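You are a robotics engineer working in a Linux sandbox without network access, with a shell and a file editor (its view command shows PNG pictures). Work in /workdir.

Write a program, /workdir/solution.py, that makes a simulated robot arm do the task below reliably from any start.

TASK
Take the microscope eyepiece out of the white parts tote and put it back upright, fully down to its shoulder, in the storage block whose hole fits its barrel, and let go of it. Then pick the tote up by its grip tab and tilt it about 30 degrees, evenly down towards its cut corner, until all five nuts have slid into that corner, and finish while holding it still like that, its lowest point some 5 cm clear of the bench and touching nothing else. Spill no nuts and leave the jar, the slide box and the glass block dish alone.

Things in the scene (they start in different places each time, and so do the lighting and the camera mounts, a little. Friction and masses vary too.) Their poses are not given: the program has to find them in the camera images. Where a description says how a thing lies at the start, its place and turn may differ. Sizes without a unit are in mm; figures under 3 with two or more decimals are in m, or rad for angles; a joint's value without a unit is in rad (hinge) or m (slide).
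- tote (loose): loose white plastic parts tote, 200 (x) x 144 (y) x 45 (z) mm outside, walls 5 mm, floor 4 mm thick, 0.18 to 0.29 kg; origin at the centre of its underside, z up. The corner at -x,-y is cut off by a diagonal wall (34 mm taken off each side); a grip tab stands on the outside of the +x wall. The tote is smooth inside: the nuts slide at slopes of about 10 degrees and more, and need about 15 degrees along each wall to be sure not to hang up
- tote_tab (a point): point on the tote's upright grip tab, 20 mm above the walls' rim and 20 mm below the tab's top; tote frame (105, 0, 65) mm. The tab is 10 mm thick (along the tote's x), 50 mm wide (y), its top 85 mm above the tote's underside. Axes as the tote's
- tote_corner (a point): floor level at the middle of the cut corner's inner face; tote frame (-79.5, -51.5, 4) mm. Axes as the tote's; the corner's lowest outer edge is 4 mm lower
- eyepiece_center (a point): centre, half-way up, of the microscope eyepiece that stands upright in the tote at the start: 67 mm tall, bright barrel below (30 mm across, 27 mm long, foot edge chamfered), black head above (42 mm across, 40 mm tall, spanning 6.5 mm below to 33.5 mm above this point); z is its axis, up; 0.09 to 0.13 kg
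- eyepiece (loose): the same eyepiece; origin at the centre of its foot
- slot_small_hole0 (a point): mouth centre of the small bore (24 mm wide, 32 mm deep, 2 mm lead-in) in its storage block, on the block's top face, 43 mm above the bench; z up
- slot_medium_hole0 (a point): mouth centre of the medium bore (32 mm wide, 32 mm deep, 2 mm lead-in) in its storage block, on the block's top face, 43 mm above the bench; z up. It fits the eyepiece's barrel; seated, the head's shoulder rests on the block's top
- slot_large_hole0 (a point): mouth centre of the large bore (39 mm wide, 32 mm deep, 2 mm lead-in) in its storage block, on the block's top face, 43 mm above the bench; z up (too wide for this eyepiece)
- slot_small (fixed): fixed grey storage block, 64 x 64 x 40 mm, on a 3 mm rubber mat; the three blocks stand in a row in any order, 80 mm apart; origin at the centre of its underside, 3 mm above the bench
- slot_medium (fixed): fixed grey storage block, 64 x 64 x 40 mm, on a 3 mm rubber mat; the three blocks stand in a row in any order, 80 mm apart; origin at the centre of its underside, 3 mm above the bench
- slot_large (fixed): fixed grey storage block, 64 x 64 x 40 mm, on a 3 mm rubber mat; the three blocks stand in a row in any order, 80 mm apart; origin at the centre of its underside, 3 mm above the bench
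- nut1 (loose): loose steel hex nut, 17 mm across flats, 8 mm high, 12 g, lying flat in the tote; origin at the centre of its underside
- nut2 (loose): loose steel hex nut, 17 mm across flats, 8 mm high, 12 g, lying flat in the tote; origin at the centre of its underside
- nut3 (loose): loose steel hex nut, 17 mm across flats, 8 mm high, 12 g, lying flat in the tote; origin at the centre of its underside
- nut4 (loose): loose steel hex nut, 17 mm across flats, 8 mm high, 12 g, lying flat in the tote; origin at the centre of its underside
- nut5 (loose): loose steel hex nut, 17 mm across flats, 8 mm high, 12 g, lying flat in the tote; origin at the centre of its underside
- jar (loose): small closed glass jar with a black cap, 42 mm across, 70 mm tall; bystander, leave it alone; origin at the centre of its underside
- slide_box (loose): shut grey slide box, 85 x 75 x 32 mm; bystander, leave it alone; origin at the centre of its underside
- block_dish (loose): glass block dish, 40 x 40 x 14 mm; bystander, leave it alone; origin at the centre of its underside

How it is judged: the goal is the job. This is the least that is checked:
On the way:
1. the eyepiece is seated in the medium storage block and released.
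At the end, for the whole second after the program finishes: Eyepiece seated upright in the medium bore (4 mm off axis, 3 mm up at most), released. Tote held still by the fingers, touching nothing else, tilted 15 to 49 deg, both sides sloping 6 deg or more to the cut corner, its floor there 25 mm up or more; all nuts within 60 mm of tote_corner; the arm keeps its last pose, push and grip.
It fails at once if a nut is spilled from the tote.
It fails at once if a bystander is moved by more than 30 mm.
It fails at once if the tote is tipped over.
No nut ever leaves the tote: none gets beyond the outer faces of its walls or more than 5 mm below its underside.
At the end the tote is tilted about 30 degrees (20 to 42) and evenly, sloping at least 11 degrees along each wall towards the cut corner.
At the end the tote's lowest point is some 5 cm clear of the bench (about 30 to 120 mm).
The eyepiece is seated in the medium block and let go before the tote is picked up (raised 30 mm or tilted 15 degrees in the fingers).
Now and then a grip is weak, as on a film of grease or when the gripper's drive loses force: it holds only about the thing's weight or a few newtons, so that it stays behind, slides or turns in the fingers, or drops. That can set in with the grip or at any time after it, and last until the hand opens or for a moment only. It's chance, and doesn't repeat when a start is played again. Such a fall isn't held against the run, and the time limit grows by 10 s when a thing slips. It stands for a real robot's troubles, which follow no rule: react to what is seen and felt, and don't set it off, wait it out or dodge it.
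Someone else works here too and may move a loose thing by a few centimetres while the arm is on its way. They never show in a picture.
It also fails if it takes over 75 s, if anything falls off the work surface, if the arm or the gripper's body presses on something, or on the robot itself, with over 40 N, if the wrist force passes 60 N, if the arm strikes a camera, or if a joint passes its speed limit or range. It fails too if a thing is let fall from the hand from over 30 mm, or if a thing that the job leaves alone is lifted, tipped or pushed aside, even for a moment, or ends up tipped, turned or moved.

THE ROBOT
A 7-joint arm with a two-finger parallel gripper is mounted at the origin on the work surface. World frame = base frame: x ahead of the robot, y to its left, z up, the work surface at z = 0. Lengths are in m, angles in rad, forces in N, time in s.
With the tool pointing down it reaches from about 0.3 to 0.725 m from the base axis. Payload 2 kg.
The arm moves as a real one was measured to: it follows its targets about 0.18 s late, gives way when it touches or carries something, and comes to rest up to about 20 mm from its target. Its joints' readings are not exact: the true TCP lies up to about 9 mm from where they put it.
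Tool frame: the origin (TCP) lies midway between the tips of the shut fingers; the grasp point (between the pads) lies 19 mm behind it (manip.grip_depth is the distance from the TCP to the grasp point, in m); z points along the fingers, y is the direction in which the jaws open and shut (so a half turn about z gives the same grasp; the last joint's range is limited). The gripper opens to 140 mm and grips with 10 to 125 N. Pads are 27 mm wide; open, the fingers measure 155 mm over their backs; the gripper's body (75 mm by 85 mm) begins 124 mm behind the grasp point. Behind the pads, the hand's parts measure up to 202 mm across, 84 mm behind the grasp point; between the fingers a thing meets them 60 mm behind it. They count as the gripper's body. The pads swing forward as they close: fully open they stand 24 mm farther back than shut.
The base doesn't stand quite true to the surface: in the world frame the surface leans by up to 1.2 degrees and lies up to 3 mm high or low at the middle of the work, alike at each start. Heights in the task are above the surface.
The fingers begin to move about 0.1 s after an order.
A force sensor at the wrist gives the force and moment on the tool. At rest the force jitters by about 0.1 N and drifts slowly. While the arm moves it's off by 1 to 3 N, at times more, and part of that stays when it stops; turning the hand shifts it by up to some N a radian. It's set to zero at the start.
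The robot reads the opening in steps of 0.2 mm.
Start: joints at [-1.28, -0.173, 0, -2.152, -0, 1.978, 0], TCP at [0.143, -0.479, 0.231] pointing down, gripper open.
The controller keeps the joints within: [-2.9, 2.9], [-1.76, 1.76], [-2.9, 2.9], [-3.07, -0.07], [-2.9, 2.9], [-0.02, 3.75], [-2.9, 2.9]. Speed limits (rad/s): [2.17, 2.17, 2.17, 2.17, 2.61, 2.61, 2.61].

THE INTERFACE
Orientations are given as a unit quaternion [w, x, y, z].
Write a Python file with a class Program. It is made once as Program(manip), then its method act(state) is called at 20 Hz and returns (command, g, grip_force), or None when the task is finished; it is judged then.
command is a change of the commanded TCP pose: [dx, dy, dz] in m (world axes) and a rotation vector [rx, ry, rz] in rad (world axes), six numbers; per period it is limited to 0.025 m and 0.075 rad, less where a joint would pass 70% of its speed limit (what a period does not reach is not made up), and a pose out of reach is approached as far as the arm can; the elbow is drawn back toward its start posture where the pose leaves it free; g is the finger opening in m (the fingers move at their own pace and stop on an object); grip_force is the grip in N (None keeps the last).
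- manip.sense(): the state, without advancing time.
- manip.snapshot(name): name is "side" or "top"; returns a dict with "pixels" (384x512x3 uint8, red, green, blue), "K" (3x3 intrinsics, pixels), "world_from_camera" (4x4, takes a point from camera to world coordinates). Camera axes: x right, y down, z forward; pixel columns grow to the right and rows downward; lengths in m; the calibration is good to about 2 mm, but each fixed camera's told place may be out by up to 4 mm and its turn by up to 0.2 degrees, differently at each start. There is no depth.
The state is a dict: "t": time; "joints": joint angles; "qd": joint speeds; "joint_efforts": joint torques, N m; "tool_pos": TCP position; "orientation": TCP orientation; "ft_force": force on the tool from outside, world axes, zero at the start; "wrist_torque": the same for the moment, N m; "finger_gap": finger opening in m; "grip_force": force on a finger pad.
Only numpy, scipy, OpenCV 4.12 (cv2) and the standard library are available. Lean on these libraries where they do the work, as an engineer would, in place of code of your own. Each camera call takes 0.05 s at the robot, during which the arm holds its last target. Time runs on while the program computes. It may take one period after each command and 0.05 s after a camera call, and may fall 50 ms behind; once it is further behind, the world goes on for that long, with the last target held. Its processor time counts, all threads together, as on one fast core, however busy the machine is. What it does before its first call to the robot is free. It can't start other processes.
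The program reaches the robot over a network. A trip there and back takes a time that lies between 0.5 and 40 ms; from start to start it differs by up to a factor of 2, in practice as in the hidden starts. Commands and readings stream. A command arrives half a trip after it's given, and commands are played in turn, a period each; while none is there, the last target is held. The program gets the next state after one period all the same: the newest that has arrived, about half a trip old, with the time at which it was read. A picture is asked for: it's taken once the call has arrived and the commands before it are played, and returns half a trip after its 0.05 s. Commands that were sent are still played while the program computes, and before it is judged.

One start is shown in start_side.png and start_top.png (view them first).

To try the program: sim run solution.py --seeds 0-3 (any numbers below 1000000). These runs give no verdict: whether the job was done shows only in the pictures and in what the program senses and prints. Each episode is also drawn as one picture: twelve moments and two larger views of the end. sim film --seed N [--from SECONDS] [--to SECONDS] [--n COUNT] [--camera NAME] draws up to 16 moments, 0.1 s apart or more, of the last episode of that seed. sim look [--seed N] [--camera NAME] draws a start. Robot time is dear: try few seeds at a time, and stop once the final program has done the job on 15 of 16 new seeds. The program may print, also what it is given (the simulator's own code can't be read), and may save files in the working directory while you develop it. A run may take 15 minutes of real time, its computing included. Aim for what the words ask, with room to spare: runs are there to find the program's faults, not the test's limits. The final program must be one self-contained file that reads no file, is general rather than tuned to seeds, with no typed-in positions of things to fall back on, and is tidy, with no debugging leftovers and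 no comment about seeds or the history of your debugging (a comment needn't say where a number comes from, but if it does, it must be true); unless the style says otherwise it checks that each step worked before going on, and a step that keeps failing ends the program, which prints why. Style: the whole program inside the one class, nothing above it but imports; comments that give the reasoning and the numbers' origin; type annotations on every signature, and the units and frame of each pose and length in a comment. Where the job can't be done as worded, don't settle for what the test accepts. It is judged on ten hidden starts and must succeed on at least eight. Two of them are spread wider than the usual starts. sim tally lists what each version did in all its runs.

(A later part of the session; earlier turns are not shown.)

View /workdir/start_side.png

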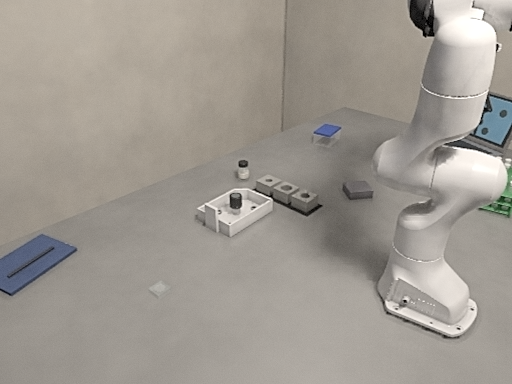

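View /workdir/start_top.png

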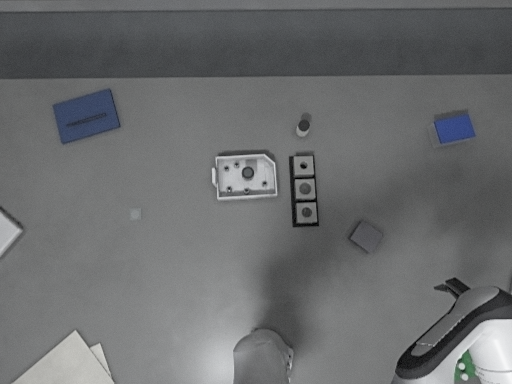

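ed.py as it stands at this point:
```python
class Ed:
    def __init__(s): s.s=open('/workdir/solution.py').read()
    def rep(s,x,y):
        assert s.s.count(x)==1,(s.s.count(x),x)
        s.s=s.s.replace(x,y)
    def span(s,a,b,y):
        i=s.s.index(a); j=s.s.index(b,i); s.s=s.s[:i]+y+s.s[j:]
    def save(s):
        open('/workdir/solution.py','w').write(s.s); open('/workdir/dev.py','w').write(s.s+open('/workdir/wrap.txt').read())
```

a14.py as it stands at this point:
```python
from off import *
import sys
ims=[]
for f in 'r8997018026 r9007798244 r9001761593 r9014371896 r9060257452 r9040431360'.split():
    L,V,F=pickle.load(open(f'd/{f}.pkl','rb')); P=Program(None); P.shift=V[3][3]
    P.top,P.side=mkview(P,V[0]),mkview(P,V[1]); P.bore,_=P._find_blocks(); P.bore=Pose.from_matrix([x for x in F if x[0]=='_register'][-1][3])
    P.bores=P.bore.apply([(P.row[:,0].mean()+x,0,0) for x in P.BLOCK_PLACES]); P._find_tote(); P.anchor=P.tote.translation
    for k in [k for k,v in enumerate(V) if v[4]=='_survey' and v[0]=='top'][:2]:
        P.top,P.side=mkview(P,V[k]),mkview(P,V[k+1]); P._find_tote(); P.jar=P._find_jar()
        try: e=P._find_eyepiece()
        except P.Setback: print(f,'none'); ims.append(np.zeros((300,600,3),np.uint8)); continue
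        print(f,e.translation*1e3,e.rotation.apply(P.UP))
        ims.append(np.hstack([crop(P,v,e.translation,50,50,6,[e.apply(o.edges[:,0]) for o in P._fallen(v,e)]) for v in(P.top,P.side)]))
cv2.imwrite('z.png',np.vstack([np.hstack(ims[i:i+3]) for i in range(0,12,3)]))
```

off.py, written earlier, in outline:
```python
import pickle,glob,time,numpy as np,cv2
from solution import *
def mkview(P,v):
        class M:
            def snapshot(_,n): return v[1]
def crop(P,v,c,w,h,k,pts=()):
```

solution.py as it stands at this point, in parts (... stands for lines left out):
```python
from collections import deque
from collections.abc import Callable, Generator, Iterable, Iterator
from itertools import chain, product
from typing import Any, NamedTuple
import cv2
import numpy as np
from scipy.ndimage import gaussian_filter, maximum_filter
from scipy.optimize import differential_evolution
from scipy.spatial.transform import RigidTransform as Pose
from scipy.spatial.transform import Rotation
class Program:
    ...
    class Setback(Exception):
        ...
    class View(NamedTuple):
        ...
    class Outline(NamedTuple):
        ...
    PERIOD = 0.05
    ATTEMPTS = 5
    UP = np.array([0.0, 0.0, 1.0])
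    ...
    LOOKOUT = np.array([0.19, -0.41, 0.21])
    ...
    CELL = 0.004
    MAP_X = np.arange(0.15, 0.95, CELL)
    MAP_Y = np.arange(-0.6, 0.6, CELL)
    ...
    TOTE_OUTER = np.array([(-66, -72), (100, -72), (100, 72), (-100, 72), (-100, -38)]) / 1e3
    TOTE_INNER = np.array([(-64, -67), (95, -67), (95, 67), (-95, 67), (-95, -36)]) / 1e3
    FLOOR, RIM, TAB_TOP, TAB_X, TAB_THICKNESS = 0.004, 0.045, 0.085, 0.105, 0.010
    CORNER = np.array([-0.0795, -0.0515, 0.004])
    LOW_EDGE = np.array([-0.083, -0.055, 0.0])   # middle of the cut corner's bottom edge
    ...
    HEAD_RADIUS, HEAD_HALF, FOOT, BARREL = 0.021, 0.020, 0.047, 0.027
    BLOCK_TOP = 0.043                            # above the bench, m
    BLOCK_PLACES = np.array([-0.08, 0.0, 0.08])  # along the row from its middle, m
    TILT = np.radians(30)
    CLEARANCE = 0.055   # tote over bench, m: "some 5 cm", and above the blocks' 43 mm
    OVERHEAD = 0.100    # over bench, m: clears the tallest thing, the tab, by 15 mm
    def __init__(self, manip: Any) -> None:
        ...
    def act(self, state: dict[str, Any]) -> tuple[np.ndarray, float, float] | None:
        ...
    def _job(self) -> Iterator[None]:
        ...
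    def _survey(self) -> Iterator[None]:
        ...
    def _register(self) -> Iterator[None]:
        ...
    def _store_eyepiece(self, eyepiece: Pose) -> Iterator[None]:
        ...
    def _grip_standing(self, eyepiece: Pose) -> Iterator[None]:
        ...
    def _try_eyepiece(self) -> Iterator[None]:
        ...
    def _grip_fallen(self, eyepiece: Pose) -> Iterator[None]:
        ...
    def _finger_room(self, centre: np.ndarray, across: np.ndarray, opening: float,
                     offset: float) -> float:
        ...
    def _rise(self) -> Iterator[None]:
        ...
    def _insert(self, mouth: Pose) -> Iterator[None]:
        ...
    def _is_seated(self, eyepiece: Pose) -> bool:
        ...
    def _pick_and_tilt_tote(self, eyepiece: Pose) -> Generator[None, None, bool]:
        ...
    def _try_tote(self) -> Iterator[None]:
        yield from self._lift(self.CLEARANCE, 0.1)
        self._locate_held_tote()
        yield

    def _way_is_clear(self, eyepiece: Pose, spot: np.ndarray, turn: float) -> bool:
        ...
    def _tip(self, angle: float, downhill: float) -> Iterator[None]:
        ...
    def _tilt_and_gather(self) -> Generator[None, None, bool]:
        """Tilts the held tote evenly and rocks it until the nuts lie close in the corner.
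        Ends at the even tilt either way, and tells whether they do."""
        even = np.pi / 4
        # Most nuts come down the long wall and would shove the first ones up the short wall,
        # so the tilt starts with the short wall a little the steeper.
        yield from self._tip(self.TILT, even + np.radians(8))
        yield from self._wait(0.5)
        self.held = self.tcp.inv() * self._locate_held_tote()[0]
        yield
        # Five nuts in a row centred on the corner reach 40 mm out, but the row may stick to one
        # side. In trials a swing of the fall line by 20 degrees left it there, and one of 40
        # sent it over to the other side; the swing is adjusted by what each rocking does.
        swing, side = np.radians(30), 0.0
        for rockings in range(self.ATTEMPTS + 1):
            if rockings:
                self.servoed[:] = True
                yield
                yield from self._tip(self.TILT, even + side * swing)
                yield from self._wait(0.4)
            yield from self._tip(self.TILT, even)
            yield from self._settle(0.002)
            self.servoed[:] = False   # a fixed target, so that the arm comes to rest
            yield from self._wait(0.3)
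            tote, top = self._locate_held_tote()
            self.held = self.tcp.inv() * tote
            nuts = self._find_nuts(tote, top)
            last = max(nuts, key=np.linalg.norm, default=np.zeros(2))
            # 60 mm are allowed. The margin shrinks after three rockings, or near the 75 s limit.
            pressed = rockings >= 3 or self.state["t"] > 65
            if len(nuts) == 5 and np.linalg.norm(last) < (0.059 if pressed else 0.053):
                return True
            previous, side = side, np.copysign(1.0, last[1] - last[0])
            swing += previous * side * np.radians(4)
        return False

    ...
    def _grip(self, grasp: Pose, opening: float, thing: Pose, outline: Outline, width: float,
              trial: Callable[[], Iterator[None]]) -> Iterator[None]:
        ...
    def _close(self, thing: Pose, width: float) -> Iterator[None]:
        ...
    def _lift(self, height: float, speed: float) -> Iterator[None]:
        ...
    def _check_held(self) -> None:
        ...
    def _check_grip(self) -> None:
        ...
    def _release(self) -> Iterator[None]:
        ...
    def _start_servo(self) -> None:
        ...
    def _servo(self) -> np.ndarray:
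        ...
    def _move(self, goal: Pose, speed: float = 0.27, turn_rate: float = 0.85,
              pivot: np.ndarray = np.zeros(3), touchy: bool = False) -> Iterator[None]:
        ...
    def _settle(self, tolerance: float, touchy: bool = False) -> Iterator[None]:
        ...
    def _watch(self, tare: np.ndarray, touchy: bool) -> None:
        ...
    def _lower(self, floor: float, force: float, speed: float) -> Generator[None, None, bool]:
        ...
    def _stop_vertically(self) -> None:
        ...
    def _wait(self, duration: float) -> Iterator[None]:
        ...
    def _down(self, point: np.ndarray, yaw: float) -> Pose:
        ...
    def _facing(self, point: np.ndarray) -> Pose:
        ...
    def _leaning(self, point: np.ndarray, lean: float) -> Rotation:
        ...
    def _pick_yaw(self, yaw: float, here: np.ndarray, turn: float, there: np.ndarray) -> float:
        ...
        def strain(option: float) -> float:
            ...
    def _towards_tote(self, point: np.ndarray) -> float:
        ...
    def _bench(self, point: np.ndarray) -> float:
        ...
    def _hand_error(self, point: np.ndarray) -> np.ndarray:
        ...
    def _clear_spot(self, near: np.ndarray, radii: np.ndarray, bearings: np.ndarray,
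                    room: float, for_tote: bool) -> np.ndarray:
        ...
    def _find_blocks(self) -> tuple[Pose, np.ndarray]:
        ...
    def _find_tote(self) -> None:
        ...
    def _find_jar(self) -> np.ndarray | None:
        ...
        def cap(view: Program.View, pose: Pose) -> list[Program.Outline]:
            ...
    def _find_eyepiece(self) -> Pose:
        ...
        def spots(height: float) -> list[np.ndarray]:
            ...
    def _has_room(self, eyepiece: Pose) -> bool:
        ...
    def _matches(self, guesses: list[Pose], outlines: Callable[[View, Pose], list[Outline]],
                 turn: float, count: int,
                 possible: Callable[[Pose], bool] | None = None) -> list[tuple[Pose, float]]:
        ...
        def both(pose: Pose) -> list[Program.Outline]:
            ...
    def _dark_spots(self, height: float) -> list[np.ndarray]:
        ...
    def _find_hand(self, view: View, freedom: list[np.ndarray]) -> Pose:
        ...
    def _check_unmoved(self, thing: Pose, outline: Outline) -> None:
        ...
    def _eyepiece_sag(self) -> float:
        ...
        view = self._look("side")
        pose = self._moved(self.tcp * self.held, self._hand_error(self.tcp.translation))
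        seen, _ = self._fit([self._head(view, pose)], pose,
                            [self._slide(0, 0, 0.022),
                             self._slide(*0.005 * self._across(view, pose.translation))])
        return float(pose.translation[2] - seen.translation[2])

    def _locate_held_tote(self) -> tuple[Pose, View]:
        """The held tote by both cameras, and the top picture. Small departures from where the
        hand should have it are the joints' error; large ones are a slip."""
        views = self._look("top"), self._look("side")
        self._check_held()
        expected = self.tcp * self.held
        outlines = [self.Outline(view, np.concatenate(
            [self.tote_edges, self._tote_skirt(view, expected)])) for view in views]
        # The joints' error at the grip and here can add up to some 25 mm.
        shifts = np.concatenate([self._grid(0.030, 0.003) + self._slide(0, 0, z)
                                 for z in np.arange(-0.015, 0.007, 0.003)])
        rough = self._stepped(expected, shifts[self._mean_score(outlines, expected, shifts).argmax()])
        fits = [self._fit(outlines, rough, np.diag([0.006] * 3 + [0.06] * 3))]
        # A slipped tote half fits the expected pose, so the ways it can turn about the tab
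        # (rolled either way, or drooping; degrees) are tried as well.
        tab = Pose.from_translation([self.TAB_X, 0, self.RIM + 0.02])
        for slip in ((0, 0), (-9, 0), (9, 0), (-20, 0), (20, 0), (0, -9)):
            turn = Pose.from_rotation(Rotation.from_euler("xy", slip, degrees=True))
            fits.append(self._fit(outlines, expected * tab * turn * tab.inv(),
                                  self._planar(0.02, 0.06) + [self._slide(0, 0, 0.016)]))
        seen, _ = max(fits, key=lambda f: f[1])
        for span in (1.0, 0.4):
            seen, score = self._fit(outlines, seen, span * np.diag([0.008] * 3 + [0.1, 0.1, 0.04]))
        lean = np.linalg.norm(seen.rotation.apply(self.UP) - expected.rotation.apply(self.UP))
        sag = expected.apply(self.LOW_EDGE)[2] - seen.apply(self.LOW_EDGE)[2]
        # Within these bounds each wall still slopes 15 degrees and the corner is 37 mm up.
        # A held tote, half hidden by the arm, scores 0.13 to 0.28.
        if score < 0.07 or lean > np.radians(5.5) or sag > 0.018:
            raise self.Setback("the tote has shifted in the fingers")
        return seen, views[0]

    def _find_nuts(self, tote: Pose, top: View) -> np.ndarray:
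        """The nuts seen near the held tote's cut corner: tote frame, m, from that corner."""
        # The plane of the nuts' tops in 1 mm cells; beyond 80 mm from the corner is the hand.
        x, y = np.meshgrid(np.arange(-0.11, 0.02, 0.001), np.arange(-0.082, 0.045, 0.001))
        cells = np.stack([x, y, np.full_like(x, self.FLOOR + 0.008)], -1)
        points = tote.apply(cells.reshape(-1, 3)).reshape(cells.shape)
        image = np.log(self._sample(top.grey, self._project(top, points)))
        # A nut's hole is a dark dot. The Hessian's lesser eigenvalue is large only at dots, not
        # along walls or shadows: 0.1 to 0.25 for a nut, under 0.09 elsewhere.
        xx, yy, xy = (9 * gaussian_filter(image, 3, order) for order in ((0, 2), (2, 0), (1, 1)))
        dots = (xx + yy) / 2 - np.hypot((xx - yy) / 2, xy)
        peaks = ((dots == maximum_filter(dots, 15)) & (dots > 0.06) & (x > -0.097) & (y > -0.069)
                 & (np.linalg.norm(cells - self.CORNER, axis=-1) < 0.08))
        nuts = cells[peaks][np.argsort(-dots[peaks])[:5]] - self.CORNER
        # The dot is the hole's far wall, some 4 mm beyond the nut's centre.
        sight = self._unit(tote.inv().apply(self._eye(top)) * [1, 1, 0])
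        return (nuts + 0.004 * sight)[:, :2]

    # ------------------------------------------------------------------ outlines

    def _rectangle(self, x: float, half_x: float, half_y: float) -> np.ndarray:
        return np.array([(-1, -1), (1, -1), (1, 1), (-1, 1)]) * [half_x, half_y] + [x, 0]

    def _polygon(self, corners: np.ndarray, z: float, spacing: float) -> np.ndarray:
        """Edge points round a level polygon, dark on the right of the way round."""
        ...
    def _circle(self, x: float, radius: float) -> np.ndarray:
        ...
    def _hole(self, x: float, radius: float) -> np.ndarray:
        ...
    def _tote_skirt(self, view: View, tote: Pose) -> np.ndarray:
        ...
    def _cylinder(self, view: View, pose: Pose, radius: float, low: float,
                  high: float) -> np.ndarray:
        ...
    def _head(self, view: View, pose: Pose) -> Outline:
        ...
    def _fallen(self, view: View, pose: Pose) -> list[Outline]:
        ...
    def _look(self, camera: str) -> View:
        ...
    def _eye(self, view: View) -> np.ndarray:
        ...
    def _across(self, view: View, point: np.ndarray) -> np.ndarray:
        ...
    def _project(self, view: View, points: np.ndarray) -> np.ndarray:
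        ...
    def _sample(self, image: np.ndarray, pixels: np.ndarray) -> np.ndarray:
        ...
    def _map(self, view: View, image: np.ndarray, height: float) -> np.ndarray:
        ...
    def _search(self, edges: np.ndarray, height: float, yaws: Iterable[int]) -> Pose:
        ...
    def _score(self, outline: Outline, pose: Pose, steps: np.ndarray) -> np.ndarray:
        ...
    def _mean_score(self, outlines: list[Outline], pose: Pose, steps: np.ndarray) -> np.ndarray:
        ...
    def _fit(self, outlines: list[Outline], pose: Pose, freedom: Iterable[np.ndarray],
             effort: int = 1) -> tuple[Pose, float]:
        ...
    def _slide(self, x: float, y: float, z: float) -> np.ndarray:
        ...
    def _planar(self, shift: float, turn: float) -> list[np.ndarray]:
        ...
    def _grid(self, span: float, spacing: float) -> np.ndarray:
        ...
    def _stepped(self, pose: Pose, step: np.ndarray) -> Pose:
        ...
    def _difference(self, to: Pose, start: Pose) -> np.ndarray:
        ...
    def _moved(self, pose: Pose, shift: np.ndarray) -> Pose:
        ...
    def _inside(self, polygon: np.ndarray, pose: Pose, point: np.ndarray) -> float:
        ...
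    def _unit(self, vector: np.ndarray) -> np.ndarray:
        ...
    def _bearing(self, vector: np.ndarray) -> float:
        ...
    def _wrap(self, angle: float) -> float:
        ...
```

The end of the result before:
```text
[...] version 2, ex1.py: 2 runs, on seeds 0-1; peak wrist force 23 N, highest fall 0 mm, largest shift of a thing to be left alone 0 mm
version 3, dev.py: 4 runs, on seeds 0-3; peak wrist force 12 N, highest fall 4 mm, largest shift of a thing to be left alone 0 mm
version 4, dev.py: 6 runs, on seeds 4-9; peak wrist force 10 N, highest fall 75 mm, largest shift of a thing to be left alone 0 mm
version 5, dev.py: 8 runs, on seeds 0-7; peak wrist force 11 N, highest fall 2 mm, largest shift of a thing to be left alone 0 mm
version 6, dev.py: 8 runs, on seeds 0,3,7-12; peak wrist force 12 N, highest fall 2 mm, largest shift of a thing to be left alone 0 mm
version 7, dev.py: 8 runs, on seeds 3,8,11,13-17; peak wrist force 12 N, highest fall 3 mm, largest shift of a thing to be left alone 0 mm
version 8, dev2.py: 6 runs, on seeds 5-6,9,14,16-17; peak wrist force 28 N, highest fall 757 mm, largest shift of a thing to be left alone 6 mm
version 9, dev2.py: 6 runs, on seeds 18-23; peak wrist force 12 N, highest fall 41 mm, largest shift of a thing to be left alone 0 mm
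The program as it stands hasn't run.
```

```bash
cd /workdir && cat -n solution.py | sed -n '720,796p;1000,1120p'
```

```text
   720	    def _find_tote(self) -> None:
   721	        rim = self.tote_edges[self.tote_edges[:, 0, 2] == self.RIM]
   722	        rough = self._search(rim, self.bore.translation[2] - self.BLOCK_TOP, range(0, 360, 5))
   723	        # The rim looks much the same after a half turn; the tab tells the two apart.
   724	        from_top, score = max(
   725	            (self._fit([self.Outline(self.top, self.tote_edges)],
   726	                       rough * Pose.from_rotation(Rotation.from_euler("z", flip)),
   727	                       self._planar(0.008, 0.07)) for flip in (0, np.pi)), key=lambda f: f[1])
   728	        if score < 0.2:   # clear views score 0.33 to 0.47
   729	            raise self.Setback("the top camera does not show the tote standing on the bench")
   730	        # The side picture says where along the top camera's line of sight it stands. What
   731	        # then remains between the two cameras is their own error: put it on the top one.
   732	        sight = self._unit(self._eye(self.top) - from_top.translation)
   733	        across = self._across(self.side, from_top.translation)
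   734	        self.tote, _ = self._fit([self.Outline(self.side, self.tote_edges)], from_top,
   735	                                 [self._slide(*0.016 * sight), self._slide(*0.008 * across)], 2)
   736	        change = self.tote.translation - from_top.translation
   737	        self.shift["top"] = self.shift["top"] + change - sight * change[2] / sight[2]
   738	
   739	    def _find_jar(self) -> np.ndarray | None:
   740	        """The centre of the jar's black cap (35 x 14 mm in the pictures), if it is seen."""
   741	        def cap(view: Program.View, pose: Pose) -> list[Program.Outline]:
   742	            return [self.Outline(view, self._cylinder(view, pose, 0.0175, -0.007, 0.007))]
   743	
   744	        guesses = [Pose.from_translation(spot) for spot in self._dark_spots(0.063)
   745	                   if self._inside(self.TOTE_OUTER, self.tote, spot) < 0
   746	                   and self._inside(self.row, self.bore, spot) < 0]
   747	        found = self._matches(guesses, cap, 0, 3)
   748	        # The cap scores about 0.5, other things up to 0.33.
   749	        return found[0][0].translation if found and found[0][1] > 0.38 else None
   750	
   751	    def _find_eyepiece(self) -> Pose:
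   752	        """Looks for it standing, in a bore or on something, and failing that, fallen."""
   753	        def spots(height: float) -> list[np.ndarray]:
   754	            return [spot for spot in self._dark_spots(height)
   755	                    if self.jar is None or np.linalg.norm((spot - self.jar)[:2]) > 0.035]
   756	
   757	        places = [*spots(self.FOOT), *(self.bores + self.FOOT * self.UP),
   758	                  *(self.bores + self.HEAD_HALF * self.UP)]
   759	        found = self._matches([Pose.from_translation(place) for place in places],
   760	                              lambda view, pose: [self._head(view, pose)], 0, 4)
   761	        # Standing it scores 0.35 to 0.5, fallen 0.3 to 0.4, and other things less.
   762	        if found[0][1] < 0.33:
   763	            turns = [(90, yaw) for yaw in range(0, 360, 20)] + [(180, 0)]
   764	            guesses = [Pose.from_components(spot, Rotation.from_euler("yz", turn, degrees=True))
   765	                       for spot, turn in product(spots(self.HEAD_RADIUS), turns)]
   766	            found += self._matches(guesses, self._fallen, 0.25, 6, self._has_room)
   767	        pose, score = max(found, key=lambda f: f[1])
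   768	        if score < 0.29:
   769	            raise self.Setback("the eyepiece is not to be seen")
   770	        return pose
   771	
   772	    def _has_room(self, eyepiece: Pose) -> bool:
   773	        """Whether a fallen eyepiece could lie so: not within a block, nor across a tote wall."""
   774	        axis = eyepiece.apply(np.outer(np.linspace(-0.04, 0.012, 6), self.UP))
   775	        return all(self._inside(self.row, self.bore, point) < 0
   776	                   and abs(self._inside(self.TOTE_INNER, self.tote, point)) > 0.005
   777	                   for point in axis)
   778	
   779	    def _matches(self, guesses: list[Pose], outlines: Callable[[View, Pose], list[Outline]],
   780	                 turn: float, count: int,
   781	                 possible: Callable[[Pose], bool] | None = None) -> list[tuple[Pose, float]]:
   782	        """The `count` best fits to both pictures, with their scores and the best first, within
   783	        20 mm and a yaw of `turn` of the guesses."""
   784	        def both(pose: Pose) -> list[Program.Outline]:
   785	            return outlines(self.top, pose) + outlines(self.side, pose)
   786	
   787	        nudges, rough = self._grid(0.02, 0.004), []
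   788	        for guess in guesses:
   789	            scores = self._mean_score(both(guess), guess, nudges)
   790	            pose = self._stepped(guess, nudges[scores.argmax()])
   791	            if possible is None or possible(pose):
   792	                rough.append((pose, scores.max()))
   793	        rough.sort(key=lambda r: -r[1])
   794	        return sorted((self._fit(both(pose), pose, self._planar(0.005, turn))
   795	                       for pose, _ in rough[:count]), key=lambda f: -f[1])
   796	
  1000	
  1001	    def _search(self, edges: np.ndarray, height: float, yaws: Iterable[int]) -> Pose:
  1002	        """The best match of level `edges` anywhere in the top picture, for a thing whose origin
  1003	        is at world `height`; `yaws` are in degrees."""
  1004	        image = self._map(self.top, self.top.relative, height + edges[0, 0, 2])
  1005	        image = np.tanh((image - cv2.GaussianBlur(image, (0, 0), 2.5)) / 0.2)
  1006	        image = cv2.GaussianBlur(image, (0, 0), 0.8)
  1007	        half = 36   # cells; holds the row of blocks or the tote at any turn
  1008	        matches = []
  1009	        for yaw in yaws:
  1010	            rotation = Rotation.from_euler("z", yaw, degrees=True)
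  1011	            template = np.zeros((2 * half + 1, 2 * half + 1), np.float32)
  1012	            for brightness in (-1, 1):
  1013	                cells = rotation.apply(edges[:, 0] / self.CELL - brightness * edges[:, 1]) + half
  1014	                column, row = np.rint(cells[:, :2]).astype(int).T
  1015	                np.add.at(template, (row, column), brightness)
  1016	            _, score, _, (column, row) = cv2.minMaxLoc(
  1017	                cv2.matchTemplate(image, template, cv2.TM_CCORR))
  1018	            place = [self.MAP_X[column + half], self.MAP_Y[row + half], height]
  1019	            matches.append((Pose.from_components(place, rotation), score))
  1020	        return max(matches, key=lambda match: match[1])[0]
  1021	
  1022	    def _score(self, outline: Outline, pose: Pose, steps: np.ndarray) -> np.ndarray:
  1023	        """Mean contrast across the outline with `pose` changed by each of `steps` (Nx6)."""
  1024	        view = outline.view
  1025	        turns = (Rotation.from_rotvec(steps[:, 3:]) * pose.rotation).as_matrix().transpose(0, 2, 1)
  1026	        points, darkward, tangents = (outline.edges[:, k] @ turns for k in range(3))
  1027	        points += (pose.translation + steps[:, :3])[:, None]
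  1028	        pixels = self._project(view, points)
  1029	        # The edges' directions in the picture hardly change between steps: use the first's.
  1030	        along, dark = (self._project(view, points[0] + 1e-3 * way[0]) - pixels[0]
  1031	                       for way in (tangents, darkward))
  1032	        normal = along[:, ::-1] * [1, -1] / (np.linalg.norm(along, axis=1, keepdims=True) + 1e-9)
  1033	        normal *= 0.7 * np.sign(np.sum(normal * dark, axis=1, keepdims=True))   # pixels
  1034	        contrast = (self._sample(view.relative, pixels - normal)
  1035	                    - self._sample(view.relative, pixels + normal))
  1036	        # The root keeps a few strong edges from outvoting many faint ones.
  1037	        contrast /= np.sqrt(np.abs(contrast) + 0.05)
  1038	        return (contrast if outline.signed else np.abs(contrast)).mean(1)
  1039	
  1040	    def _mean_score(self, outlines: list[Outline], pose: Pose, steps: np.ndarray) -> np.ndarray:
  1041	        return np.average([self._score(outline, pose, steps) for outline in outlines], axis=0,
  1042	                          weights=[len(outline.edges) for outline in outlines])
  1043	
  1044	    def _fit(self, outlines: list[Outline], pose: Pose, freedom: Iterable[np.ndarray],
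  1045	             effort: int = 1) -> tuple[Pose, float]:
  1046	        """The best pose and its score, within plus or minus each step in `freedom` of `pose`."""
  1047	        basis = np.array([step for step in freedom if step.any()])
  1048	        result = differential_evolution(
  1049	            lambda shares: -self._mean_score(outlines, pose, shares.T @ basis),
  1050	            [(-1, 1)] * len(basis), x0=np.zeros(len(basis)), popsize=14 * effort, maxiter=35,
  1051	            tol=0.003, polish=False, vectorized=True, updating="deferred", rng=0)
  1052	        return self._stepped(pose, result.x @ basis), float(-result.fun)
  1053	
  1054	    # ------------------------------------------------------------------ small geometry
  1055	    # A step is six numbers: a shift in m and a rotation vector in rad, both in world axes.
  1056	
  1057	    def _slide(self, x: float, y: float, z: float) -> np.ndarray:
  1058	        return np.array([x, y, z, 0.0, 0.0, 0.0])
  1059	
  1060	    def _planar(self, shift: float, turn: float) -> list[np.ndarray]:
  1061	        return [self._slide(shift, 0, 0), self._slide(0, shift, 0), np.r_[np.zeros(5), turn]]
  1062	
  1063	    def _grid(self, span: float, spacing: float) -> np.ndarray:
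  1064	        ticks = np.arange(-span, span + spacing / 2, spacing)
  1065	        return np.pad(list(product(ticks, ticks)), ((0, 0), (0, 4)))
  1066	
  1067	    def _stepped(self, pose: Pose, step: np.ndarray) -> Pose:
  1068	        return Pose.from_components(pose.translation + step[:3],
  1069	                                    Rotation.from_rotvec(step[3:]) * pose.rotation)
  1070	
  1071	    def _difference(self, to: Pose, start: Pose) -> np.ndarray:
  1072	        return np.r_[to.translation - start.translation,
  1073	                     (to.rotation * start.rotation.inv()).as_rotvec()]
  1074	
  1075	    def _moved(self, pose: Pose, shift: np.ndarray) -> Pose:
  1076	        return Pose.from_translation(shift) * pose
  1077	
  1078	    def _inside(self, polygon: np.ndarray, pose: Pose, point: np.ndarray) -> float:
  1079	        """How far (m) `point` lies inside a level polygon given in the frame of `pose`."""
  1080	        x, y, _ = pose.inv().apply(point)
  1081	        return cv2.pointPolygonTest(polygon.astype(np.float32), (x, y), True)
  1082	
  1083	    def _unit(self, vector: np.ndarray) -> np.ndarray:
  1084	        return vector / np.linalg.norm(vector)
  1085	
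  1086	    def _bearing(self, vector: np.ndarray) -> float:
  1087	        return float(np.arctan2(vector[1], vector[0]))
  1088	
  1089	    def _wrap(self, angle: float) -> float:
  1090	        return (angle + np.pi) % (2 * np.pi) - np.pi
```

```bash
cd /workdir && python a16.py
```

```text
d/r8084227855.pkl 5 dots 45 ext 52 max 0.047 far 0.23 area 832
d/r8086119924.pkl 5 dots 41 ext 50 max 0.030 far 0.16 area 753
d/r8105261772.pkl 5 dots 59 ext 64 max 0.046 far 0.21 area 536
d/r8111142354.pkl 5 dots 68 ext 74 max 0.051 far 0.00 area 998
d/r8124389888.pkl 5 dots 45 ext 51 max 0.040 far 0.19 area 761
d/r8142826898.pkl 5 dots 50 ext 56 max 0.037 far 0.22 area 565
d/r8148158158.pkl 5 dots 41 ext 45 max 0.065 far 0.24 area 681
d/r8168108350.pkl 5 dots 75 ext 72 max 0.052 far 0.00 area 781
d/r8496856269.pkl 5 dots 40 ext 46 max 0.065 far 0.22 area 677
d/r8504665153.pkl 5 dots 50 ext 54 max 0.052 far 0.26 area 1539
d/r8546647587.pkl 5 dots 33 ext 42 max 0.033 far 0.23 area 664
d/r8562006333.pkl 5 dots 35 ext 38 max 0.054 far 0.18 area 839
d/r8610505180.pkl 5 dots 45 ext 47 max 0.055 far 0.32 area 1104
d/r8611572999.pkl 5 dots 46 ext 52 max 0.048 far 0.22 area 613
d/r8804397321.pkl 5 dots 37 ext 43 max 0.045 far 0.23 area 757
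d/r8806581737.pkl 5 dots 46 ext 55 max 0.069 far 0.14 area 880
d/r8810636223.pkl 5 dots 50 ext 53 max 0.052 far 0.17 area 486
d/r8810728137.pkl 5 dots 44 ext 57 max 0.044 far 0.32 area 1245
d/r8856597319.pkl 5 dots 41 ext 48 max 0.053 far 0.25 area 637
d/r8856605322.pkl 5 dots 41 ext 47 max 0.041 far 0.22 area 829
d/r8858975245.pkl 5 dots 48 ext 52 max 0.048 far 0.20 area 934
d/r9007798244.pkl 5 dots 34 ext 42 max 0.065 far 0.20 area 927
d/r9217758647.pkl 5 dots 35 ext 41 max 0.044 far 0.27 area 608
d/r9218228626.pkl 5 dots 38 ext 41 max 0.053 far 0.23 area 350
d/r9219536429.pkl 5 dots 37 ext 43 max 0.044 far 0.17 area 718
d/r9239492337.pkl 3 dots 40 ext 45 max 0.034 far 0.28 area 1175
d/r9239492337.pkl 3 dots 38 ext 47 max 0.037 far 0.23 area 1191
d/r9239492337.pkl 5 dots 47 ext 43 max 0.037 far 0.27 area 1075
d/r9260373136.pkl 5 dots 41 ext 53 max 0.036 far 0.38 area 1203
d/r9278752200.pkl 5 dots 46 ext 49 max 0.050 far 0.26 area 820
```

```bash
cd /workdir && cp solution.py s_before.py && cat > e1.py <<'EOF'
from ed import *
e=Ed()
e.span('    def _find_nuts(','    # ------------------------------------------------------------------ outlines','''    def _last_nut(self, tote: Pose, top: View) -> np.ndarray | None:
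        """The nut farthest from the held tote's cut corner: tote x, y from that corner, m.
        None if no heap of nuts is seen there."""
        # The plane of the nuts' tops in 1 mm cells; beyond 80 mm from the corner is the hand.
        x, y = np.meshgrid(np.arange(-0.11, 0.02, 0.001), np.arange(-0.082, 0.045, 0.001))
        cells = np.stack([x, y, np.full_like(x, self.FLOOR + 0.008)], -1)
        points = tote.apply(cells.reshape(-1, 3)).reshape(cells.shape)
        image = np.log(self._sample(top.grey, self._project(top, points)))
        offsets = (cells - self.CORNER)[..., :2]
        near = np.linalg.norm(offsets, axis=-1) < 0.08

        def curvatures(sigma: float) -> tuple[np.ndarray, np.ndarray]:
            """Mean and half difference of the Hessian's eigenvalues at a scale of `sigma` cells."""
            xx, yy, xy = (sigma ** 2 * gaussian_filter(image, sigma, order)
                          for order in ((0, 2), (2, 0), (1, 1)))
            return (xx + yy) / 2, np.hypot((xx - yy) / 2, xy)

        # A nut's hole is a dark dot. The lesser eigenvalue is large only at dots, not along
        # walls or shadows: 0.1 to 0.25 for a nut, under 0.09 elsewhere.
        dots = np.subtract(*curvatures(3))
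        peaks = ((dots == maximum_filter(dots, 15)) & (dots > 0.06) & near
                 & (x > -0.097) & (y > -0.069))
        if peaks.sum() >= 5:
            # The dot is the hole's far wall, some 4 mm beyond the nut's centre.
            sight = self._unit(tote.inv().apply(self._eye(top))[:2])
            return max(offsets[peaks][np.argsort(-dots[peaks])[:5]] + 0.004 * sight,
                       key=np.linalg.norm)

        # Glints can fill the holes. The heap then still shows as a patch of light and dark
        # specks, 0.03 to 0.07 strong over a nut's width, the bare tote under 0.4 of that.
        # Its far end lies some 6 mm beyond the last nut's centre, which errs on the safe side.
        mean, spread = curvatures(2.2)
        disc = cv2.getStructuringElement(cv2.MORPH_ELLIPSE, (17, 17))
        specks = cv2.filter2D(abs(abs(mean) - spread), -1, disc / disc.sum())
        specks *= near & (x > -0.089) & (y > -0.061) & (x + y > -0.122)   # 6 mm from the walls
        if specks.max() < 0.02:
            return None
        return max(offsets[specks > 0.45 * specks.max()], key=np.linalg.norm)

''')
e.rep('''            nuts = self._find_nuts(tote, top)
            last = max(nuts, key=np.linalg.norm, default=np.zeros(2))
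''','''            last = self._last_nut(tote, top)
''')
e.rep('''            if len(nuts) == 5 and np.linalg.norm(last) < (0.059 if pressed else 0.053):
                return True
            previous, side = side, np.copysign(1.0, last[1] - last[0])
''','''            if last is not None and np.linalg.norm(last) < (0.059 if pressed else 0.053):
                return True
            previous, side = side, 1.0 if last is None or last[1] > last[0] else -1.0
''')
e.span("        # The joints' error at the grip and here","        # A slipped tote half fits",'''        # The joints' error at the grip and here can add up to some 25 mm. The top camera, which
        # sees most of the tote, gives its line of sight; both then give the place along it.
        sight = self._unit(self._eye(views[0]) - expected.translation)
        rough = expected
        for used, shifts in ((outlines[:1], self._grid(0.030, 0.002)),
                             (outlines, np.outer(np.arange(-0.025, 0.026, 0.001),
                                                 self._slide(*sight)))):
            rough = self._stepped(rough, shifts[self._mean_score(used, rough, shifts).argmax()])
        fits = [self._fit(outlines, rough, np.diag([0.006] * 3 + [0.06] * 3))]
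''')
e.span("    def _has_room(","    def _matches(",'''    def _could_lie(self, eyepiece: Pose) -> bool:
        """Whether a fallen eyepiece could lie so: clear of the blocks, not across a tote wall,
        and with the barrel the brighter end in the top picture."""
        axis = eyepiece.apply(np.outer(np.linspace(-0.04, 0.012, 6), self.UP))
        grey = self._sample(self.top.grey, self._project(self.top, axis[None]))[0]
        return bool(grey[:2].mean() > 1.3 * grey[3:].mean()
                    and self._inside(self.row, self.bore, eyepiece.translation) < -0.017
                    and all(self._inside(self.row, self.bore, point) < -0.007
                            and abs(self._inside(self.TOTE_INNER, self.tote, point)) > 0.005
                            for point in axis))

''')
e.rep("self._has_room","self._could_lie")
w=open('wrap.txt').read()
i=w.index('    def _find_nuts'); j=w.index('    def _locate_held')
open('wrap.txt','w').write(w[:i]+"    def _last_nut(s,*a):\n        r=super()._last_nut(*a); s.n('NUTS',None if r is None else (r*1e3,round(np.linalg.norm(r)*1e3))); return r\n"+w[j:])
e.save()
EOF
python e1.py && python a14.py && cp z.png z2.png && python off.py
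cat > a17.py <<'EOF'
from off import *
for f in sorted(glob.glob('d/r[89]*')):
  L,V,F=pickle.load(open(f,'rb'))
  hh={}
  for x in F:
    if x[0]=='_locate_held_tote': hh.setdefault(x[2],[]).append(x)
  out=[]
  for k,xs in hh.items():
    x=xs[-1]; P=Program(None); t=Pose.from_matrix(x[3]); P.shift=V[k-1][3]; vs={'top':mkview(P,V[k-2]),'side':mkview(P,V[k-1])}
    st=V[k-1][2]; tcp=Pose.from_components(st['tool_pos'],Rotation.from_quat(st['orientation'],scalar_first=True))
    P._look=lambda n:vs[n]; P._check_held=lambda:None; o=Program._fit
    def w(*a,**kk):
        r=o(P,*a,**kk); P.r=r; return r
    P._fit=w; P.tcp=Pose.from_translation([.008,-.01,.003])*t; P.held=Pose.identity()
    try: P._locate_held_tote(); ok=''
    except P.Setback: ok='X'
    n=P._last_nut(P.r[0],vs['top']) if t.rotation.apply(P.UP)[2]<.95 else None
    out.append('%s%.0fmm/%+.3f/%s'%(ok,np.linalg.norm(P.r[0].translation-t.translation)*1e3,P.r[1]-x[4],'-' if n is None else '%.0f'%(np.linalg.norm(n)*1e3)))
  if out: print(f,*out)
EOF
python a17.py
```

View /workdir/z2.png

```text
r8997018026 [ 759.5 -177.4   20. ] [ 0.3 -1.   0. ]
r8997018026 none
r9007798244 [523.3 -57.8  17.7] [ 0.2 -1.   0. ]
r9007798244 [ 588.1 -147.9   61.5] [0. 0. 1.]
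r9001761593 none
r9001761593 none
r9014371896 [442.9   8.8  20.3] [ 0. -1.  0.]
r9014371896 [319.2 264.9  20.6] [-0.6  0.8  0. ]
r9060257452 [408.5  61.7  14.6] [-1.  -0.1  0. ]
r9060257452 [404.2 133.8  13.2] [-1.  -0.1  0. ]
r9040431360 [ 384.2 -181.6   20.2] [ 0.2 -1.   0. ]
r9040431360 none
r7600758120 first [-20.1  29.5  51. ] [ 656.8 -169.2   61.5] 0.54 0.54 0.19 0.48 0.48 0.14 0.13
   [318.  -64.8  19.5] [-0.4 -0.9  0. ] 0.51 0.51 0.16 0.14 0.15 0.13 0.13 0.36 0.35 0.35 0.35 0.29 0.29 0.99s False [ 656.5 -169.3   61.5]
r7603990359 first [ 6.4 16.5 51. ] [725.  -25.9  61.1] 0.54 0.54 0.18 0.43 0.43 0.14 0.12
   [619.2 104.5  16. ] [1.  0.1 0. ] 0.54 0.33 0.19 0.14 0.14 0.14 0.12 0.37 0.38 0.38 0.37 0.30 0.28 1.11s False [724.9 -26.   61.2]
r7602369039 first [ 16.  -14.1  51. ] [706.6  21.5  59.9] 0.54 0.54 0.19 0.45 0.45 0.13 0.12
   [578.7 -47.3  18. ] [-0.7 -0.7 -0. ] 0.54 0.22 0.20 0.13 0.12 0.13 0.11 0.32 0.33 0.29 0.29 0.25 0.26 1.22s False [706.8  21.7  59.9]
r7602613320 first [-4.6 35.9 51. ] [685.4 -26.7  58.6] 0.51 0.23 0.15 0.46 0.46 0.12 0.09
   [482.9 194.2  16.9] [0.3 0.9 0. ] 0.52 0.24 0.24 0.15 0.12 0.11 0.11 0.36 0.36 0.39 0.39 0.34 0.34 1.12s False [685.1 -26.7  58.6]
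r7617226463 first [-9.2  9.9 51. ] [ 663.2 -149.9   61.3] 0.53 0.53 0.20 0.44 0.44 0.13 0.13
   [605.   28.9  18.8] [-0.6 -0.8  0. ] 0.54 0.21 0.17 0.17 0.14 0.14 0.13 0.39 0.39 0.39 0.39 0.30 0.30 1.17s False [ 663.3 -150.2   61.3]
r7616611214 first [-4.3 18.3 51. ] [ 731.7 -133.4   61.8] 0.52 0.53 0.31 0.42 0.42 0.05 0.11
   [451.4  19.6  20.7] [-0.8 -0.6  0. ] 0.53 0.54 0.32 0.18 0.19 0.12 0.13 0.41 0.41 0.39 0.39 0.33 0.33 1.16s False [ 732.1 -133.9   61.8]
r7413879855 first [-9.7 22.8 51. ] [ 741.6 -118.3   61.6] 0.54 0.54 0.19 0.44 0.44 0.13 0.06
   [ 562.7 -203.1   63. ] [0. 0. 1.] 0.54 0.54 0.18 0.39 0.23 0.21 0.13 0.13s True [ 741.8 -118.1   61.6]
r7412384207 first [ 1.2  2.9 51. ] [742.7 -60.1  57.8] 0.54 0.54 0.20 0.44 0.44 0.16 0.14
   [ 416.5 -190.7   63. ] [0. 0. 1.] 0.54 0.54 0.23 0.43 0.26 0.26 0.26 0.13s True [742.6 -60.   57.8]
r7410409179 first [ 13.9 -10.7  51. ] [730.6 -23.5  59.6] 0.56 0.56 0.20 0.44 0.44 0.14 0.12
NOT FOUND
   [556.1  12.8  47.7] [0. 0. 1.] 0.56 0.56 0.24 0.20 0.15 0.14 0.13 0.24 0.23 0.21 0.23 0.19 0.21 1.05s False [730.6 -23.5  59.6]
r7414374054 first [-20.7  -0.4  51. ] [ 710.6 -156.    64.7] 0.57 0.28 0.17 0.48 0.48 0.20 0.17
   [603.7 -87.1  63. ] [0. 0. 1.] 0.58 0.28 0.29 0.42 0.25 0.26 0.20 0.13s True [ 710.7 -155.7   64.7]
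d/r8084227855.pkl 0mm/-0.000/- 0mm/+0.000/45
d/r8086119924.pkl 1mm/-0.000/- 1mm/-0.000/40
d/r8105261772.pkl 0mm/-0.003/- 1mm/+0.017/57 3mm/+0.025/57 2mm/+0.019/57 4mm/+0.036/57
d/r8111142354.pkl 3mm/+0.000/- 0mm/+0.000/72 1mm/+0.000/70 0mm/-0.000/68 0mm/+0.010/68
d/r8124389888.pkl 0mm/+0.000/- 1mm/+0.014/46
d/r8142826898.pkl 0mm/+0.000/- 0mm/+0.000/50
d/r8148158158.pkl 0mm/+0.000/- 1mm/+0.013/40 0mm/+0.016/41 0mm/+0.015/40 0mm/+0.015/41
d/r8168108350.pkl 0mm/+0.000/- 0mm/+0.001/59 0mm/-0.020/59 0mm/-0.020/59 0mm/-0.019/75
d/r8496856269.pkl 0mm/-0.003/- 0mm/-0.000/40 0mm/-0.000/40
d/r8504665153.pkl 1mm/+0.000/- 23mm/+0.062/36 0mm/+0.000/67 22mm/+0.054/45
d/r8546647587.pkl 0mm/+0.000/- 0mm/+0.000/36 0mm/+0.000/33
d/r8562006333.pkl 0mm/-0.000/- 0mm/+0.000/35 0mm/+0.000/35
d/r8610505180.pkl 0mm/-0.000/- 0mm/-0.000/61 0mm/+0.000/61 0mm/-0.000/45
d/r8611572999.pkl 0mm/-0.000/- 0mm/-0.000/55 0mm/+0.000/55 0mm/+0.000/46
d/r8804397321.pkl 0mm/+0.000/- 0mm/-0.000/37 0mm/+0.000/36
d/r8806581737.pkl 0mm/+0.000/- 0mm/+0.000/48 0mm/-0.000/46
d/r8810636223.pkl 0mm/+0.000/- 1mm/+0.000/50 0mm/+0.000/50
d/r8810728137.pkl 1mm/+0.000/- 1mm/-0.000/55 1mm/+0.000/54 0mm/+0.000/45
d/r8856597319.pkl 0mm/+0.000/- 0mm/-0.000/41 0mm/-0.000/41
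d/r8856605322.pkl 1mm/-0.000/- 0mm/+0.000/42 0mm/+0.000/40
d/r8858975245.pkl 0mm/-0.006/- 0mm/-0.000/49 0mm/-0.000/47
d/r9007798244.pkl 0mm/+0.000/- 0mm/-0.000/34 0mm/-0.000/34
d/r9217758647.pkl 0mm/+0.000/- 0mm/-0.000/- 14mm/+0.035/43 0mm/-0.000/35
d/r9218228626.pkl 0mm/-0.000/- 0mm/+0.000/- 0mm/+0.008/40 0mm/+0.000/37
d/r9219536429.pkl 0mm/-0.000/- 1mm/+0.000/- 0mm/+0.000/37 0mm/-0.000/37
d/r9239492337.pkl 0mm/+0.000/- 0mm/+0.000/- 0mm/+0.000/48 1mm/+0.000/51 0mm/+0.000/47 0mm/+0.000/49 0mm/+0.000/47
d/r9260373136.pkl 0mm/+0.000/- 0mm/+0.000/71 0mm/+0.000/41
d/r9278752200.pkl 0mm/+0.000/- 0mm/+0.000/- 0mm/-0.000/46 0mm/+0.000/46
```

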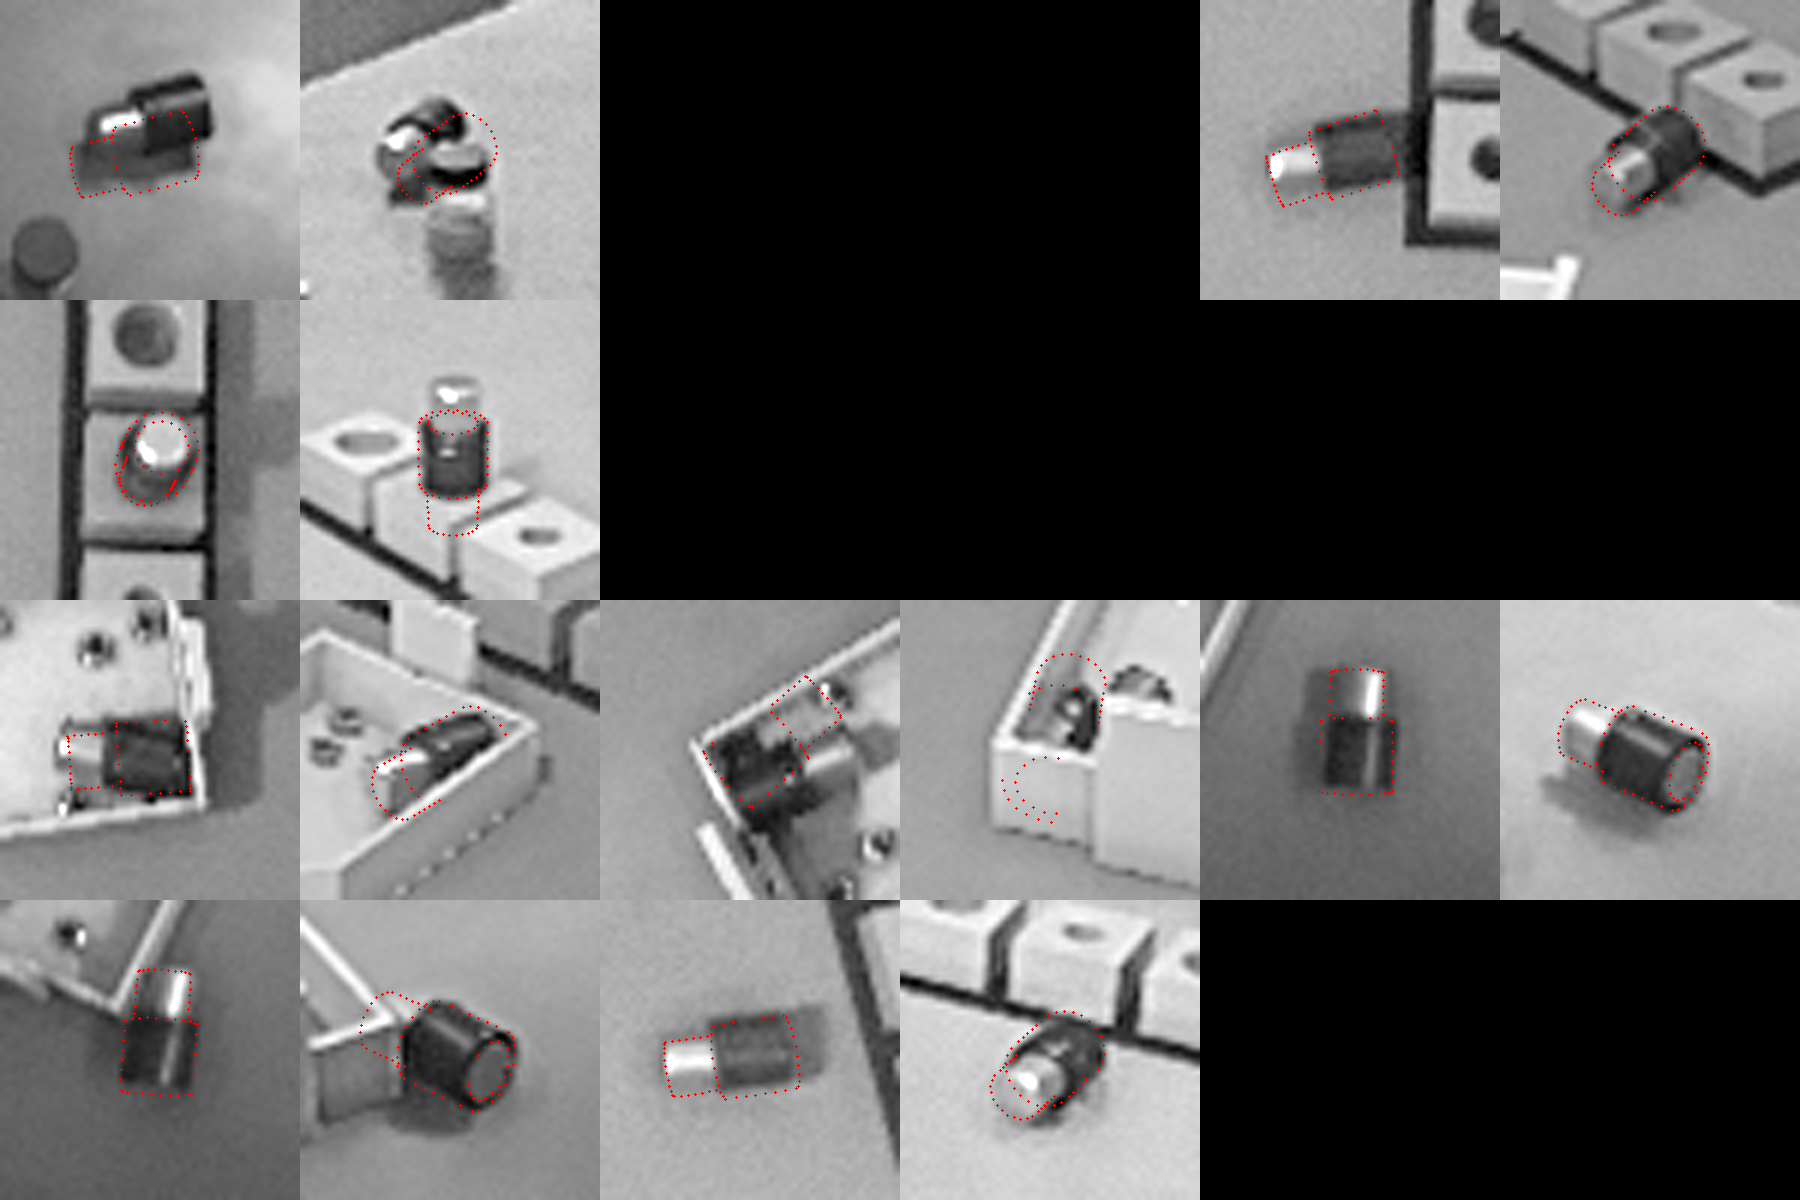

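```bash
cd /workdir && cat > a18.py <<'EOF'
from off import *
import collections
R=collections.defaultdict(lambda:[0,0])
for f in sorted(glob.glob('d/r[89]*')):
    L,V,F=pickle.load(open(f,'rb')); P=Program(None); P.shift=dict(V[3][3])
    P.top,P.side=mkview(P,V[0]),mkview(P,V[1]); P.bore,_=P._find_blocks(); P.bore=Pose.from_matrix([x for x in F if x[0]=='_register'][-1][3])
    P.bores=P.bore.apply([(P.row[:,0].mean()+x,0,0) for x in P.BLOCK_PLACES]); P._find_tote(); P.anchor=P.tote.translation; P.jar=P._find_jar(); e=P._find_eyepiece()
    names=[v[4] for v in V]; side=P.side; tote=P.tote
    def test(name,thing,mk,k,side):
        v=mkview(P,V[k])
        for r in (0,.012,.02,.035):
            for a in (np.arange(8)*np.pi/4 if r else [0]):
                d=r*np.array([np.cos(a),np.sin(a),0]); P.side=side._replace(told_eye=side.told_eye+d); th=P._moved(thing,d); P.tote=P._moved(tote,d)
                try: P._check_unmoved(th,mk(v,th)); hit=0
                except P.Setback: hit=1
                R[name,r][0]+=hit; R[name,r][1]+=1
    k=names.index('_grip_standing'); test('eye hover',e,P._head,k,side)
    if names[k+1]=='_grip': test('eye down',e,P._head,k+1,side)
    if '_pick_and_tilt_tote' in names:
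        k=names.index('_pick_and_tilt_tote'); P.top,P.side=mkview(P,V[k-2]),mkview(P,V[k-1]); P._find_tote(); side=P.side; tote=P.tote
        mk=lambda v,t:P.Outline(v,P.tote_edges)
        test('tote hover',tote,mk,k,side)
        if names[k+1]=='_grip': test('tote down',tote,mk,k+1,side)
for k in sorted(R): print(k,R[k])
EOF
python a18.py; awk 'length>100{print FILENAME":"FNR": "length}' solution.py; python -m pyflakes solution.py 2>&1 | head
```

```text
('eye down', 0) [0, 34]
('eye down', 0.012) [263, 272]
('eye down', 0.02) [272, 272]
('eye down', 0.035) [272, 272]
('eye hover', 0) [0, 34]
('eye hover', 0.012) [260, 272]
('eye hover', 0.02) [272, 272]
('eye hover', 0.035) [272, 272]
('tote down', 0) [0, 29]
('tote down', 0.012) [230, 232]
('tote down', 0.02) [232, 232]
('tote down', 0.035) [232, 232]
('tote hover', 0) [0, 29]
('tote hover', 0.012) [231, 232]
('tote hover', 0.02) [232, 232]
('tote hover', 0.035) [232, 232]
```

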